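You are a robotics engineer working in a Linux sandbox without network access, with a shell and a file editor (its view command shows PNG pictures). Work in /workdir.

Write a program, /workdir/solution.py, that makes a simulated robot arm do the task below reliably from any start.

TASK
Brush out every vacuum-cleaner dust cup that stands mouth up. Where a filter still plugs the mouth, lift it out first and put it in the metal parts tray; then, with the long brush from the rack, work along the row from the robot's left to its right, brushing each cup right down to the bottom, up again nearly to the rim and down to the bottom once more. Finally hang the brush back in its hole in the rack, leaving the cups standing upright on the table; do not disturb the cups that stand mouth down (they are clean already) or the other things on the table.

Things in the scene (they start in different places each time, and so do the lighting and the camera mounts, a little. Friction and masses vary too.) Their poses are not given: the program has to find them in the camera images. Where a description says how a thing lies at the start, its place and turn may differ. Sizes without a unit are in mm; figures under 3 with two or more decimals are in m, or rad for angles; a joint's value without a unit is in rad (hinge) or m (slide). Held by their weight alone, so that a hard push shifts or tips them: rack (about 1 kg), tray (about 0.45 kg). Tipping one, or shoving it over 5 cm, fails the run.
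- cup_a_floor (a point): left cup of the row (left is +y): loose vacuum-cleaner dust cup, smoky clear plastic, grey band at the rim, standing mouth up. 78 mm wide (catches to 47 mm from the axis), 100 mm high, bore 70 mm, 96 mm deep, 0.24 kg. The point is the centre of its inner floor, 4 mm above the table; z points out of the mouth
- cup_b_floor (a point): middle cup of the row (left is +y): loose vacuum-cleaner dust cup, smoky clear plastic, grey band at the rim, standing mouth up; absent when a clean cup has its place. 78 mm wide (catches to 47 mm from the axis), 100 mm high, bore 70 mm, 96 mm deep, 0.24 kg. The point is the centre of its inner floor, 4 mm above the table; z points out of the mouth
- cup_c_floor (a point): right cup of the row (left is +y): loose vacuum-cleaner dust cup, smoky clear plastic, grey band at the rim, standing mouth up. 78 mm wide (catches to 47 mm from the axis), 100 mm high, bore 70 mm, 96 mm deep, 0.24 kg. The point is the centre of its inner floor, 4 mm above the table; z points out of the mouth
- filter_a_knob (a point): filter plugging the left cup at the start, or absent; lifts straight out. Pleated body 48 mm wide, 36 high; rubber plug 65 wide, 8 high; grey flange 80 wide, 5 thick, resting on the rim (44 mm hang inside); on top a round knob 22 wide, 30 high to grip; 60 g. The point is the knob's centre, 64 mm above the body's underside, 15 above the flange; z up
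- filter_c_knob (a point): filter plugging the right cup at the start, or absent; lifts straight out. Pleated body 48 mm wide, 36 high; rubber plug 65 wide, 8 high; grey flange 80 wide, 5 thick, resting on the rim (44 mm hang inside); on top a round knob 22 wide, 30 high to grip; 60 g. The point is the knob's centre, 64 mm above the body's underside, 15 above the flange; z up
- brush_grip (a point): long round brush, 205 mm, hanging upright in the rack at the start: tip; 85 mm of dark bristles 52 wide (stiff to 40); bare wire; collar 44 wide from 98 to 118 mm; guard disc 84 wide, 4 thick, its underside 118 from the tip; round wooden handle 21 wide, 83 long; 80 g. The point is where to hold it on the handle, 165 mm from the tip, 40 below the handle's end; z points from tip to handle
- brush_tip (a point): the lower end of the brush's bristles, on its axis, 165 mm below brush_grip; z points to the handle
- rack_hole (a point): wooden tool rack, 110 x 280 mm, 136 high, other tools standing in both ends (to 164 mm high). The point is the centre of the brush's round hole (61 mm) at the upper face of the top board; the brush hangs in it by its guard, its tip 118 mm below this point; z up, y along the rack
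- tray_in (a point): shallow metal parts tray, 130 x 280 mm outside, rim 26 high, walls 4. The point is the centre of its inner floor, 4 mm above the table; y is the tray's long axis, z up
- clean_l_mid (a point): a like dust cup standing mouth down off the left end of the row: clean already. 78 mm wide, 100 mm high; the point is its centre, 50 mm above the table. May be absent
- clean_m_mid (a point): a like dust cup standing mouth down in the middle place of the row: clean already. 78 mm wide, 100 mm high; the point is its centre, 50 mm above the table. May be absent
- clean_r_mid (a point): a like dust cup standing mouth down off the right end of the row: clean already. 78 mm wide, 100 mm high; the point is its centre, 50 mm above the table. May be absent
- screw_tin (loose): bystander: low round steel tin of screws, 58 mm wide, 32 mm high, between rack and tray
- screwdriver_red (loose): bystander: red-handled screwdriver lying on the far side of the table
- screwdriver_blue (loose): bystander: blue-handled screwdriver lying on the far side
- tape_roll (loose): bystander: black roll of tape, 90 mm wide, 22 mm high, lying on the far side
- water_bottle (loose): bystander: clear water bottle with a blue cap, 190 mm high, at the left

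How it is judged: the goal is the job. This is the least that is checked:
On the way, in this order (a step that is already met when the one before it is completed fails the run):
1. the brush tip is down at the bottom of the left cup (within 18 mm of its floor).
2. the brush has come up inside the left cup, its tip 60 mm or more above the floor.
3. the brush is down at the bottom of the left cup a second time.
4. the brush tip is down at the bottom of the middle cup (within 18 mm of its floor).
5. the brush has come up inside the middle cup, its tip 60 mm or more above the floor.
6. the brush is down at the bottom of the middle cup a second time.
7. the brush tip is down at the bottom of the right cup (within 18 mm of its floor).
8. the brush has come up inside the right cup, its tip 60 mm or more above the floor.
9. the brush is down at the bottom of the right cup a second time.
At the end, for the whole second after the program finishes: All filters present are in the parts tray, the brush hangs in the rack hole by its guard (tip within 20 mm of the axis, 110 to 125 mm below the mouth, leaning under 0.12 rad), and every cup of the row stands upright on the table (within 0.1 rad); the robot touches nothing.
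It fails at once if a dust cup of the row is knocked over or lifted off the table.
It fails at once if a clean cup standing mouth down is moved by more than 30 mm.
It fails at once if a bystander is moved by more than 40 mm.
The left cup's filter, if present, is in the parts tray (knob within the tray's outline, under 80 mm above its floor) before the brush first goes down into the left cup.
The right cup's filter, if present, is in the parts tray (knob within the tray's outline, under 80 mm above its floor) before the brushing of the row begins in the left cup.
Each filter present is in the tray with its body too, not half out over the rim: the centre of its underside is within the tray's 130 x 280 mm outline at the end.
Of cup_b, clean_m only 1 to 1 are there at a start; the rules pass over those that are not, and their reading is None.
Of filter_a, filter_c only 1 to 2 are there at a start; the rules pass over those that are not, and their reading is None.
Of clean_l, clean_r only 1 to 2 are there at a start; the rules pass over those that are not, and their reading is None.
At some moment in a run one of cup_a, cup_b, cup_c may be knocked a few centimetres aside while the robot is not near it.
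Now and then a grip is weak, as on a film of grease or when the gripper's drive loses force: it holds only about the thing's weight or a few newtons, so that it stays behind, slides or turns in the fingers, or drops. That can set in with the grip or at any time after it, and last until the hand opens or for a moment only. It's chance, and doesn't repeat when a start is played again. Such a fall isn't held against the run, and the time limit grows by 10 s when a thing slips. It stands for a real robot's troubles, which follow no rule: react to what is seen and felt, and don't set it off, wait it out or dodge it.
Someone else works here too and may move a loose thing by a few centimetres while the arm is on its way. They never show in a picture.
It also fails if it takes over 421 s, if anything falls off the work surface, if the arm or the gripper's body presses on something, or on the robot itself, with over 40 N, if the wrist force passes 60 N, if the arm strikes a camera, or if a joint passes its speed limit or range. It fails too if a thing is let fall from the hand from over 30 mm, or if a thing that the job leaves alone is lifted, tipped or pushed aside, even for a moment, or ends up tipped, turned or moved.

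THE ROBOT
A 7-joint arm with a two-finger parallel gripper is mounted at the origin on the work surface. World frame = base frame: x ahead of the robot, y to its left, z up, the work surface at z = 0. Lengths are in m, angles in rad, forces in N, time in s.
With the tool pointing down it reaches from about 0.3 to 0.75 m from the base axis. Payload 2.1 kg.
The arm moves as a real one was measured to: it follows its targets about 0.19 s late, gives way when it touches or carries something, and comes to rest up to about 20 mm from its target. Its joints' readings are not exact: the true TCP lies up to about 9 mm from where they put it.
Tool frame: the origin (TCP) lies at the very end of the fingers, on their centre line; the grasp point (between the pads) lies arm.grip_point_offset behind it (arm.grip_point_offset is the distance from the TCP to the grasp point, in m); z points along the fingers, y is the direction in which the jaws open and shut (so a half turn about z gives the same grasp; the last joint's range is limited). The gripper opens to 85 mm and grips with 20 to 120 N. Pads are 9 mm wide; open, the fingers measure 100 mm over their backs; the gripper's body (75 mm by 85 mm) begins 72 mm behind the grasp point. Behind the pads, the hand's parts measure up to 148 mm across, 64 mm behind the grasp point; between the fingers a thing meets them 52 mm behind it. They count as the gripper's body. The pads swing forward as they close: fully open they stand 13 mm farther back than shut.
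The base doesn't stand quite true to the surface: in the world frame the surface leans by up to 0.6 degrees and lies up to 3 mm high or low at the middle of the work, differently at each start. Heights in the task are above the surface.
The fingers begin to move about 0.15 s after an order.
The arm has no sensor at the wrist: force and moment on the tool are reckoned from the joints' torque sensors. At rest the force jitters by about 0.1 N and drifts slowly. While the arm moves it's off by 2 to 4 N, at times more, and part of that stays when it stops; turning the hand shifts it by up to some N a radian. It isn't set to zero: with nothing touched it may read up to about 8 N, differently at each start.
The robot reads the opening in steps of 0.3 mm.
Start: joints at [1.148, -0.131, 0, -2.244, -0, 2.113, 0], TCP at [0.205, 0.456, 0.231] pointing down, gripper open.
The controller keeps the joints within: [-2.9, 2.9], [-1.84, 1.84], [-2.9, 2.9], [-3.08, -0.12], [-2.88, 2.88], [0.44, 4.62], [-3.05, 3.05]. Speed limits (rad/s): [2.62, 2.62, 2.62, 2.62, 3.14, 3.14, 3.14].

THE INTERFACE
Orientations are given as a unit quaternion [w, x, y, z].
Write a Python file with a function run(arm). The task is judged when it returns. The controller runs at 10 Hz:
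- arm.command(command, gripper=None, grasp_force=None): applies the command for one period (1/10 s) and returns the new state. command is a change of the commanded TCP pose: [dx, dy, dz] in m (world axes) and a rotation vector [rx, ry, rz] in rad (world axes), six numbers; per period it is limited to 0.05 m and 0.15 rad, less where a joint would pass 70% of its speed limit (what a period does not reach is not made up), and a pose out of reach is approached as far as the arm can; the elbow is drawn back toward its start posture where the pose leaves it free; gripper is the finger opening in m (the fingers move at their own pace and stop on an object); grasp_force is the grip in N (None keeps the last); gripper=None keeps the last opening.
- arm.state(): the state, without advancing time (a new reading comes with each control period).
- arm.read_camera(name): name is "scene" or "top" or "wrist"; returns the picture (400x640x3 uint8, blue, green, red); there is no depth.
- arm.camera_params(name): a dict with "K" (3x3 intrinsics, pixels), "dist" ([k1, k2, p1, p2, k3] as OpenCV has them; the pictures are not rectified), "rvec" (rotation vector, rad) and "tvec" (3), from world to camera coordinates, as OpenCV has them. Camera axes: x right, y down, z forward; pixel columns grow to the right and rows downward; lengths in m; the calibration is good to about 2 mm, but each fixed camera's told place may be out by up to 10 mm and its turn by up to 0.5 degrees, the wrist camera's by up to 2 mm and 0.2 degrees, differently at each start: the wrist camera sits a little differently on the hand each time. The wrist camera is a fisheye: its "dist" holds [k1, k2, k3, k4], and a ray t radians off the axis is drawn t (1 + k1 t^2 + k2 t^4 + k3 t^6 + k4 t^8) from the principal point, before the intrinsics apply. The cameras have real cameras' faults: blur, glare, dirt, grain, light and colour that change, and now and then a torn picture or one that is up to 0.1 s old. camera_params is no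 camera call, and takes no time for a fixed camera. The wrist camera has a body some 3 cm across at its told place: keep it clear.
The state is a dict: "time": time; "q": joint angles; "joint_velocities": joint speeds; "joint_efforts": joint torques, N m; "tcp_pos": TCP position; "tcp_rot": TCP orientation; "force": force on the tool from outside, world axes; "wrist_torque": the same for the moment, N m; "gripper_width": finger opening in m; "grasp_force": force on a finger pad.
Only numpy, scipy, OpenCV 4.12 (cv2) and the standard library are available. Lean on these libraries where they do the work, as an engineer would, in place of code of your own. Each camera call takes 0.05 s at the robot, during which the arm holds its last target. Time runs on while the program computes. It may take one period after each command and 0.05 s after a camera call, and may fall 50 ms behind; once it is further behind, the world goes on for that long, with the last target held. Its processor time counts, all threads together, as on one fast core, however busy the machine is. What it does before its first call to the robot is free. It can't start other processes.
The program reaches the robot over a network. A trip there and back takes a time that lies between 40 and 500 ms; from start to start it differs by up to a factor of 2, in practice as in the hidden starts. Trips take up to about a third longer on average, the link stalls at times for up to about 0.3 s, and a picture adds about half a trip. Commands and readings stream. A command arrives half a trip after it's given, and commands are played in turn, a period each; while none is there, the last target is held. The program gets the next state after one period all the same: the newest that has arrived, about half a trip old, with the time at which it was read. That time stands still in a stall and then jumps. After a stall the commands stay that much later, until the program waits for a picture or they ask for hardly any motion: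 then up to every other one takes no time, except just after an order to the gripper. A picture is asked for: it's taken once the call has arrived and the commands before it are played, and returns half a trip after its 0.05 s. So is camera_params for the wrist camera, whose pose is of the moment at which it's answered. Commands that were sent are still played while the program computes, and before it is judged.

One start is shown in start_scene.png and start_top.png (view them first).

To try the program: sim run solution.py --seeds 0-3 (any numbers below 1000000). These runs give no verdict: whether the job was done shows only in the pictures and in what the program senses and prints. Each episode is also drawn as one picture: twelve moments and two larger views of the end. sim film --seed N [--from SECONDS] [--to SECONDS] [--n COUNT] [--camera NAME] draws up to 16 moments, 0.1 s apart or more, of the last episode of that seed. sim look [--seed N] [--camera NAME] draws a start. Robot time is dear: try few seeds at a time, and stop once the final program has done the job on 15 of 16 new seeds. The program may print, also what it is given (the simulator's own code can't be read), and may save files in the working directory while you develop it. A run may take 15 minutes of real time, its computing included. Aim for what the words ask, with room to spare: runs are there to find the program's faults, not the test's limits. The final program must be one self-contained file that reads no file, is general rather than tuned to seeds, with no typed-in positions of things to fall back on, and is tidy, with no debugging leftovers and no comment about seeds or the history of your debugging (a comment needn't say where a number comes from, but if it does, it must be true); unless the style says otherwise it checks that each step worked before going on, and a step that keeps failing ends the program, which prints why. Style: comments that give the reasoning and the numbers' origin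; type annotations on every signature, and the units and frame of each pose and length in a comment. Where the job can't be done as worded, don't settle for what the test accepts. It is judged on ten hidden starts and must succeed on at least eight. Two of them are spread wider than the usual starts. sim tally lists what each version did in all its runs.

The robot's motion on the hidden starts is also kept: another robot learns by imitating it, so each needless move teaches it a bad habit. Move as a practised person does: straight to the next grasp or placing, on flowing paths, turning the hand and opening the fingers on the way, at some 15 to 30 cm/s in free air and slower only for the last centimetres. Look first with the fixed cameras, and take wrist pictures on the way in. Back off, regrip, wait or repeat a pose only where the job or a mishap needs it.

View /workdir/start_scene.png

View /workdir/start_top.png

```bash
cd /workdir; ls -la; sim --help; nproc; python3 -V; python3 -c "import scipy,numpy,cv2;print(scipy.__version__,numpy.__version__,cv2.__version__)"; pip list 2>/dev/null
```

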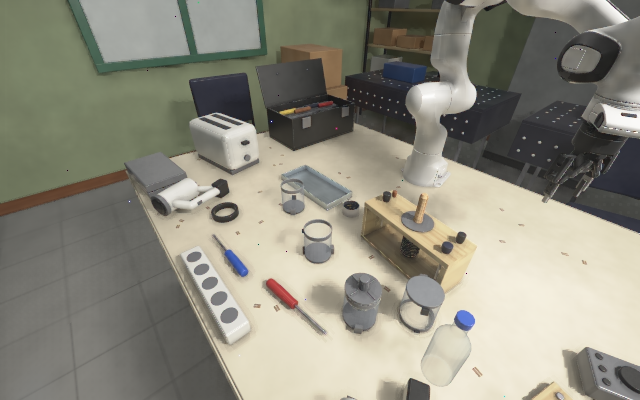

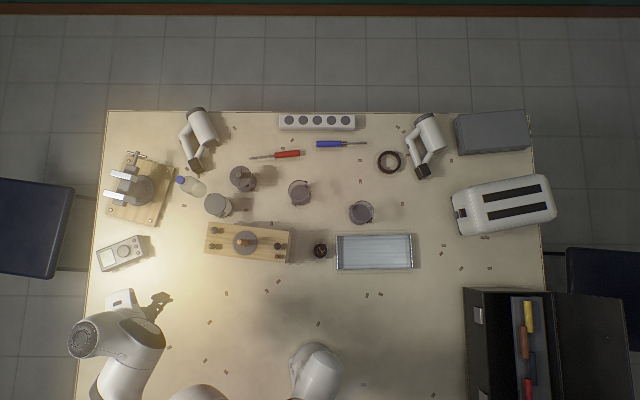

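```text
total 584
drwxr-xr-x  3 agent agent   4096 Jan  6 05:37 .
drwxr-xr-x 23 root  root    4096 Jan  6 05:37 ..
drwxr-xr-x  2 agent agent   4096 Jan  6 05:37 pics
-rw-r--r--  1 agent agent 276616 Jan  1  1970 start_scene.png
-rw-r--r--  1 agent agent 305936 Jan  1  1970 start_top.png
usage: sim [-h] {run,look,film,tally} ...

positional arguments:
  {run,look,film,tally}

options:
  -h, --help            show this help message and exit
4
Python 3.13.15
1.16.1 2.3.5 4.12.0
```

```bash
cd /workdir; for c in run look film tally; do sim $c --help; done; ls pics; sim tally
```

```text
usage: sim run [-h] [--seeds SEEDS] [--film] program

positional arguments:
  program

options:
  -h, --help     show this help message and exit
  --seeds SEEDS
  --film
usage: sim look [-h] [--seed SEED] [--camera CAMERA]

options:
  -h, --help       show this help message and exit
  --seed SEED
  --camera CAMERA
usage: sim film [-h] [--seed SEED] [--from START] [--to STOP] [--n N]
                [--camera CAMERA]

options:
  -h, --help       show this help message and exit
  --seed SEED
  --from START
  --to STOP
  --n N
  --camera CAMERA
usage: sim tally [-h] [program]

positional arguments:
  program

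options:
  -h, --help  show this help message and exit
no runs yet
```

```bash
cd /workdir; mkdir -p data; cat > probe0.py <<'E'
import numpy as np, cv2, pickle, time, os
def run(arm):
    s=arm.state(); print(s); print(arm.grip_point_offset, [a for a in dir(arm) if not a.startswith('_')])
    d={}
    for n in ['scene','top','wrist']:
        p=arm.camera_params(n); print(n,p, arm.state()['time'])
        d[n]=(arm.read_camera(n),p); print(arm.state()['time'])
    d['s']=arm.state()
    pickle.dump(d,open('data/p0_%d.pkl'%int(time.time()*1000),'wb'))
E
time sim run probe0.py --seeds 0; for s in 0 1 2 3; do sim look --seed $s --camera top; done; sim look --seed 0 --camera wrist;  ls pics data
```

```text
seed 0: ran (2.77 s)
  peaks (forces smoothed over 0.04 s; joint_speed as a share of its limit): {'wrist_N': 0.03, 'joint_speed': 0.0}
  printed:
    {'time': 0.0, 'q': array([ 1.14798875e+00, -1.25964533e-01,  2.13500423e-05, -2.24345840e+00,
            2.90486503e-08,  2.11269834e+00,  2.10531280e-05]), 'joint_velocities': array([-7.15943823e-04, -2.03596725e-04, -7.56647221e-04,  2.07663635e-05,
            4.69402823e-04,  7.96366890e-04, -1.99765951e-04]), 'joint_efforts': array([  0.66897405, -28.77913611,   0.58067502,  23.87391448,
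             0.98022095,   2.03598368,  -0.10432062]), 'tcp_pos': array([0.20500174, 0.45564098, 0.22886197]), 'tcp_rot': array([ 0.00130312,  0.83973633,  0.54298909, -0.00201274]), 'force': array([ 2.28311731,  2.03274546, -3.25459537]), 'wrist_torque': array([ 0.24523805, -0.52356732, -0.15551323]), 'grasp_force': 0.0, 'gripper_width': 0.085446}
    0.0187 ['IKError', 'camera_params', 'command', 'grip_point_offset', 'read_camera', 'state']
    scene {'K': array([[273.2962963,   0.       , 319.5      ],
           [  0.       , 273.2962963, 199.5      ],
           [  0.       ,   0.       ,   1.       ]]), 'dist': array([-0.0058,  0.0002,  0.    ,  0.    ,  0.    ]), 'rvec': array([ 0.79985696,  2.47100356, -1.1893322 ]), 'tvec': array([ 0.44885588, -0.10102673,  1.1329343 ])} 0.0
    0.2667
    top {'K': array([[344.07777778,   0.        , 319.5       ],
           [  0.        , 344.07777778, 199.5       ],
           [  0.        ,   0.        ,   1.        ]]), 'dist': array([-0.,  0.,  0.,  0.,  0.]), 'rvec': array([ 2.12717037, -2.14958674,  0.16410409]), 'tvec': array([-0.01163776,  0.5876954 ,  1.21464894])} 0.2667
    0.675
    wrist {'K': array([[246.688,   0.   , 319.104],
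           [  0.   , 246.68 , 209.38 ],
           [  0.   ,   0.   ,   1.   ]]), 'dist': array([-2.257e-02,  2.700e-03, -1.720e-03, -2.000e-05]), 'rvec': array([-0.6415809 , -2.98807327, -0.41360251]), 'tvec': array([-0.02308682, -0.51546621,  0.27104503])} 0.9333
    1.3333
1 run
picture: /workdir/pics/look_1.png
picture: /workdir/pics/look_2.png
picture: /workdir/pics/look_3.png
picture: /workdir/pics/look_4.png
picture: /workdir/pics/look_5.png
data:
p0_1799213847495.pkl

pics:
look_1.png
look_2.png
look_3.png
look_4.png
look_5.png

real	0m5.461s
user	0m0.027s
sys	0m0.004s
```

```bash
cd /workdir; python3 -c "
import cv2,numpy as np
ims=[cv2.imread('pics/look_%d.png'%i) for i in range(1,6)]
print([i.shape for i in ims])
c=[cv2.resize(i[110:300,150:470],None,fx=3,fy=3,interpolation=cv2.INTER_CUBIC) for i in ims[:4]]
cv2.imwrite('v.png',np.vstack([np.hstack(c[:2]),np.hstack(c[2:])]))"
```

View /workdir/v.png

View /workdir/pics/look_5.png

```text
[(400, 640, 3), (400, 640, 3), (400, 640, 3), (400, 640, 3), (400, 640, 3)]
```

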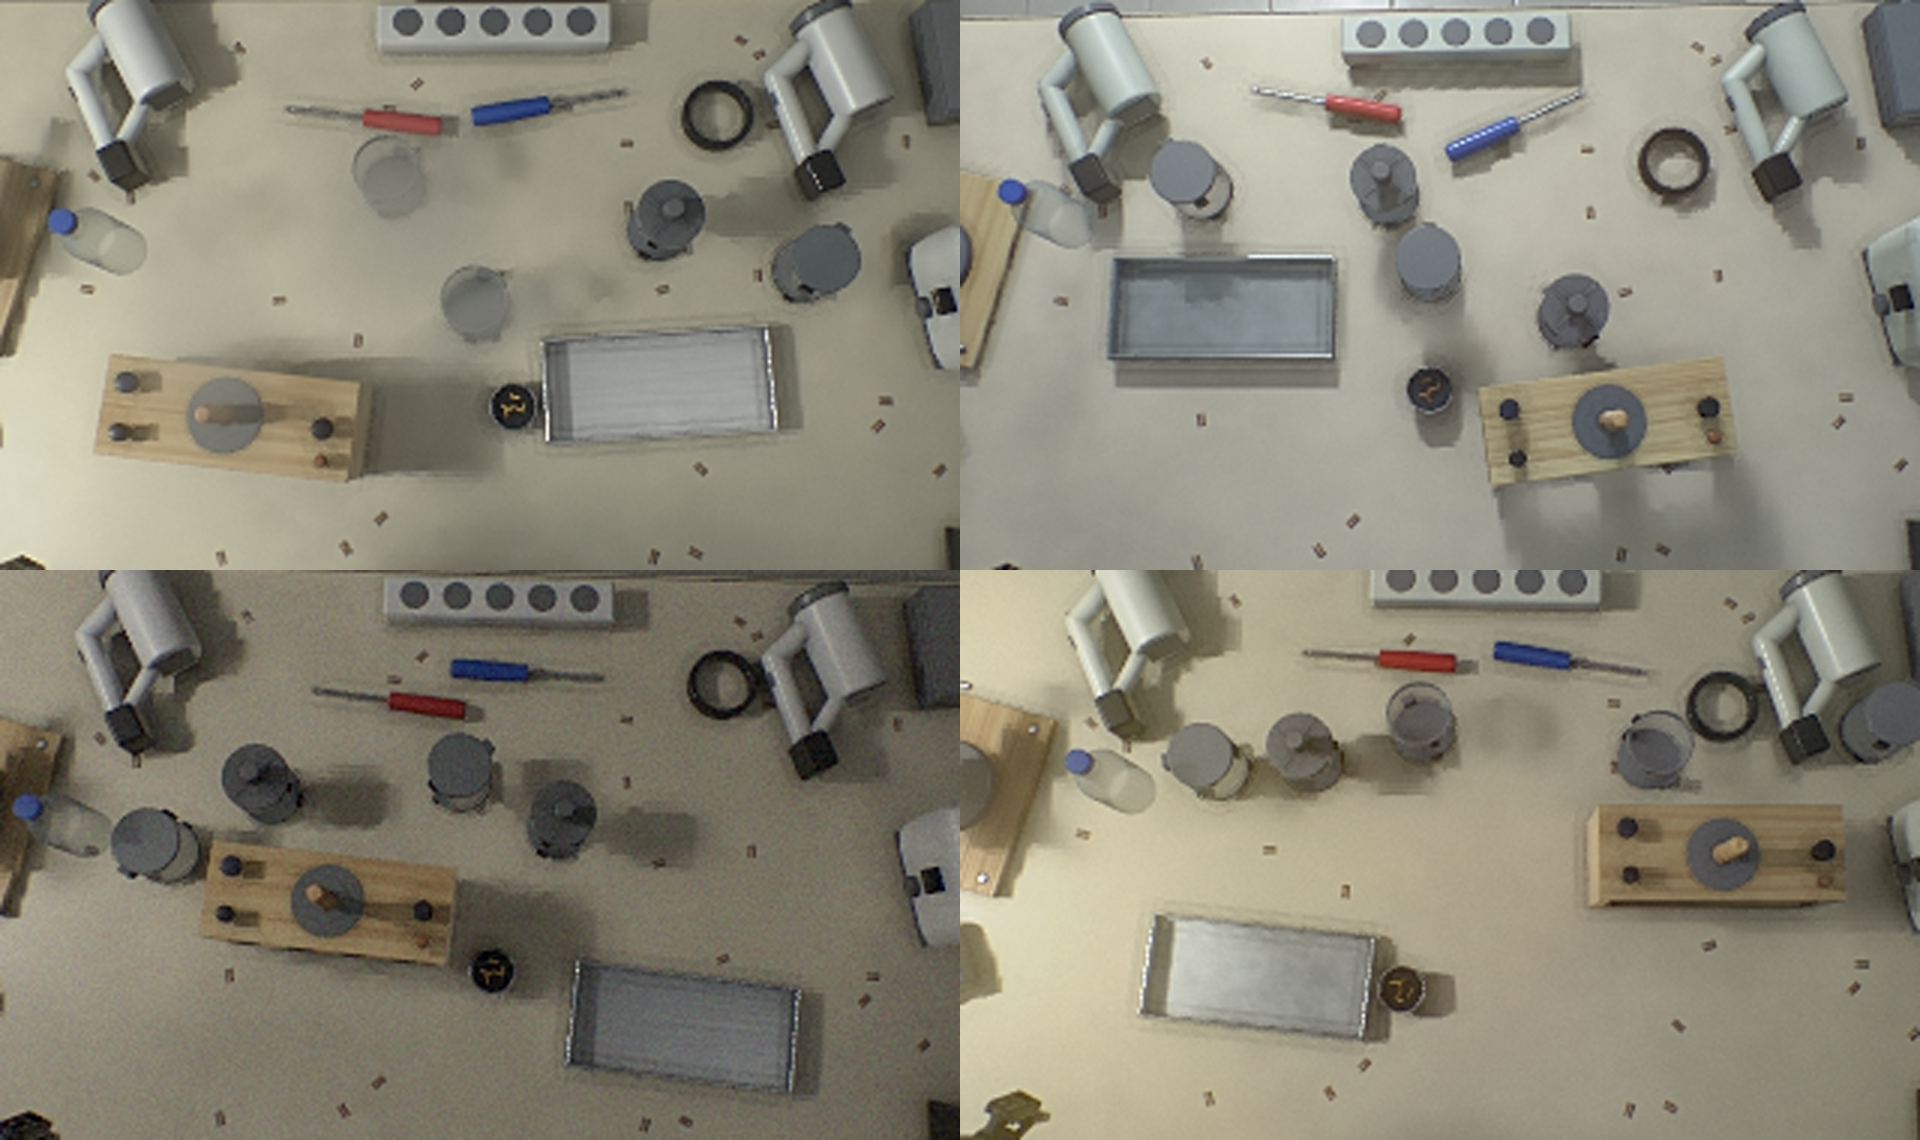

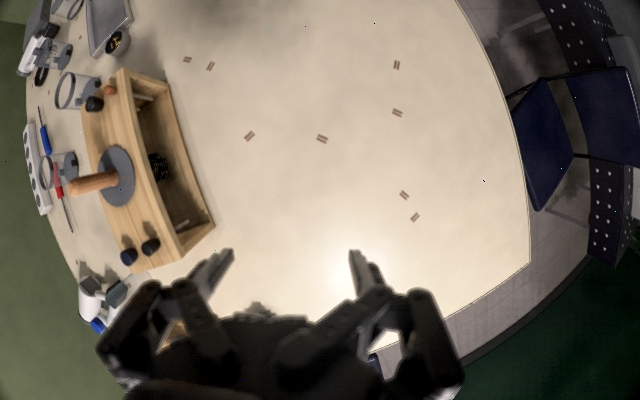

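```bash
cd /workdir; rm data/*; cat > probe0.py <<'E'
import numpy as np, cv2, pickle, time, os
def run(arm):
    d={}
    for n in ['scene','top']:
        d[n]=(arm.read_camera(n),arm.camera_params(n))
    d['s']=arm.state(); d['wp']=arm.camera_params('wrist')
    f='data/p0_%d.pkl'%time.time_ns()
    pickle.dump(d,open(f,'wb')); print(f)
E
sim run probe0.py --seeds 0-39 > log0.txt; python3 - <<'E'
import re,os
t=open('log0.txt').read()
for s,f in re.findall(r'seed (\d+):.*?(data/p0_\d+.pkl)',t,re.S): os.rename(f,'data/s%s.pkl'%s)
E
grep ran log0.txt | tr '\n' ' '; ls data pics
python3 - <<'E'
import pickle,numpy as np,cv2
from scipy.spatial.transform import Rotation as R
np.set_printoptions(precision=4,suppress=True)
for s in range(6):
    d=pickle.load(open(f'data/s{s}.pkl','rb'))
    for n in ['scene','top']:
        p=d[n][1];Rm=R.from_rotvec(p['rvec']).as_matrix();print(n,-Rm.T@p['tvec'],Rm[2],p['K'][0,0],p['dist'])
    p=d['wp'];Rm=R.from_rotvec(p['rvec']).as_matrix();c=-Rm.T@p['tvec']
    Rt=R.from_quat(d['s']['tcp_rot'],scalar_first=True).as_matrix()
    print(Rt.T@(c-d['s']['tcp_pos']),(Rt.T@Rm.T).round(3).tolist(), d['s']['tcp_pos'])
print(Rt)
E
```

```text
seed 0: ran (2.38 s) seed 1: ran (2.38 s) seed 2: ran (2.26 s) seed 3: ran (3.12 s) seed 4: ran (2.98 s) seed 5: ran (3.02 s) seed 6: ran (2.78 s) seed 7: ran (2.87 s) seed 8: ran (2.79 s) seed 9: ran (2.73 s) seed 10: ran (2.78 s) seed 11: ran (2.77 s) seed 12: ran (2.62 s) seed 13: ran (2.51 s) seed 14: ran (2.34 s) seed 15: ran (2.33 s) seed 16: ran (3.18 s) seed 17: ran (2.87 s) seed 18: ran (3.19 s) seed 19: ran (2.91 s) seed 20: ran (2.41 s) seed 21: ran (2.4 s) seed 22: ran (2.81 s) seed 23: ran (2.49 s) seed 24: ran (2.71 s) seed 25: ran (2.98 s) seed 26: ran (2.36 s) seed 27: ran (2.29 s) seed 28: ran (2.63 s) seed 29: ran (2.96 s) seed 30: ran (2.84 s) seed 31: ran (2.36 s) seed 32: ran (2.93 s) seed 33: ran (3.06 s) seed 34: ran (2.49 s) seed 35: ran (2.55 s) seed 36: ran (2.71 s) seed 37: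 ran (2.68 s) seed 38: ran (2.75 s) seed 39: ran (3.21 s) data:
s0.pkl
s1.pkl
s10.pkl
s11.pkl
s12.pkl
s13.pkl
s14.pkl
s15.pkl
s16.pkl
s17.pkl
s18.pkl
s19.pkl
s2.pkl
s20.pkl
s21.pkl
s22.pkl
s23.pkl
s24.pkl
s25.pkl
s26.pkl
s27.pkl
s28.pkl
s29.pkl
s3.pkl
s30.pkl
s31.pkl
s32.pkl
s33.pkl
s34.pkl
s35.pkl
s36.pkl
s37.pkl
s38.pkl
s39.pkl
s4.pkl
s5.pkl
s6.pkl
s7.pkl
s8.pkl
s9.pkl

pics:
look_1.png
look_2.png
look_3.png
look_4.png
look_5.png
scene [0.9323 0.496  0.6165] [-0.4717 -0.627  -0.62  ] 273.29629629629625 [-0.0058  0.0002  0.      0.      0.    ]
top [ 0.391  -0.021   1.2913] [ 0.1559  0.0025 -0.9878] 344.0777777777778 [-0.  0.  0.  0.  0.]
[-0.078  -0.023  -0.1716] [[0.0, 0.961, 0.276], [-1.0, 0.0, 0.0], [-0.0, -0.276, 0.961]] [0.205  0.4556 0.2289]
scene [0.9414 0.4795 0.5654] [-0.4998 -0.6239 -0.6008] 273.29629629629625 [-0.0058  0.0002  0.      0.      0.    ]
top [ 0.3792 -0.001   1.308 ] [ 0.1566  0.0029 -0.9877] 344.0777777777778 [-0.  0.  0.  0.  0.]
[-0.078  -0.023  -0.1716] [[0.0, 0.961, 0.276], [-1.0, 0.0, 0.0], [-0.0, -0.276, 0.961]] [0.205  0.4556 0.2288]
scene [0.9491 0.5047 0.5965] [-0.4681 -0.6439 -0.6052] 273.29629629629625 [-0.0058  0.0002  0.      0.      0.    ]
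top [0.381  0.0042 1.3155] [ 0.1638 -0.0162 -0.9864] 344.0777777777778 [-0.  0.  0.  0.  0.]
[-0.078  -0.023  -0.1716] [[0.0, 0.961, 0.276], [-1.0, 0.0, 0.0], [-0.0, -0.276, 0.961]] [0.205  0.4556 0.2288]
scene [0.9448 0.4925 0.5973] [-0.4686 -0.6361 -0.6131] 273.29629629629625 [-0.0058  0.0002  0.      0.      0.    ]
top [ 0.3828 -0.007   1.3123] [ 0.1408  0.0104 -0.99  ] 344.0777777777778 [-0.  0.  0.  0.  0.]
[-0.078  -0.023  -0.1717] [[0.0, 0.961, 0.276], [-1.0, 0.0, 0.0], [-0.0, -0.276, 0.961]] [0.205  0.4556 0.2288]
scene [0.9514 0.5192 0.5973] [-0.5055 -0.6353 -0.5838] 273.29629629629625 [-0.0058  0.0002  0.      0.      0.    ]
top [ 0.3779 -0.0131  1.3124] [ 0.1604  0.0135 -0.987 ] 344.0777777777778 [-0.  0.  0.  0.  0.]
[-0.078  -0.023  -0.1716] [[0.0, 0.961, 0.276], [-1.0, 0.0, 0.0], [-0.0, -0.276, 0.961]] [0.205  0.4556 0.2289]
scene [0.9405 0.4846 0.5986] [-0.4641 -0.6473 -0.6047] 273.29629629629625 [-0.0058  0.0002  0.      0.      0.    ]
top [ 0.3806 -0.0023  1.2963] [ 0.1526 -0.0104 -0.9882] 344.0777777777778 [-0.  0.  0.  0.  0.]
[-0.078  -0.023  -0.1716] [[0.0, 0.961, 0.276], [-1.0, 0.0, 0.0], [-0.0, -0.276, 0.961]] [0.205  0.4557 0.2289]
[[ 0.4103  0.9119 -0.002 ]
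 [ 0.9119 -0.4103 -0.0043]
 [-0.0047 -0.     -1.    ]]
```

```bash
cd /workdir; cat > mont.py <<'E'
import pickle,numpy as np,cv2,sys
def rect(img,p,z,res=0.002):
    xs=np.arange(0.82,0.2,-res); ys=np.arange(0.62,-0.62,-res)
    X,Y=np.meshgrid(xs,ys,indexing='ij')
    P=np.stack([X,Y,0*X+z],-1).reshape(-1,3)
    uv=cv2.projectPoints(P,p['rvec'],p['tvec'],p['K'],p['dist'])[0].reshape(*X.shape,2).astype('f4')
    return cv2.remap(img,uv,None,cv2.INTER_CUBIC)
for k,lo in enumerate([0,15,25]):
  ims=[]
  for s in range(lo,lo+15):
    d=pickle.load(open(f'data/s{s}.pkl','rb'))
    i=rect(*d['top'],0.1); cv2.putText(i,str(s),(5,20),0,0.7,(0,0,255),2); ims.append(i)
  cv2.imwrite(f'v{k}.png',np.vstack([np.hstack(ims[j:j+3]) for j in range(0,15,3)]))
ims=[pickle.load(open(f'data/s{s}.pkl','rb'))['scene'][0][100:,120:600] for s in range(16)]
cv2.imwrite('v3.png',np.vstack([np.hstack(ims[j:j+4]) for j in range(0,16,4)]))
E
python3 mont.py
```

View /workdir/v0.png

View /workdir/v1.png

View /workdir/v3.png

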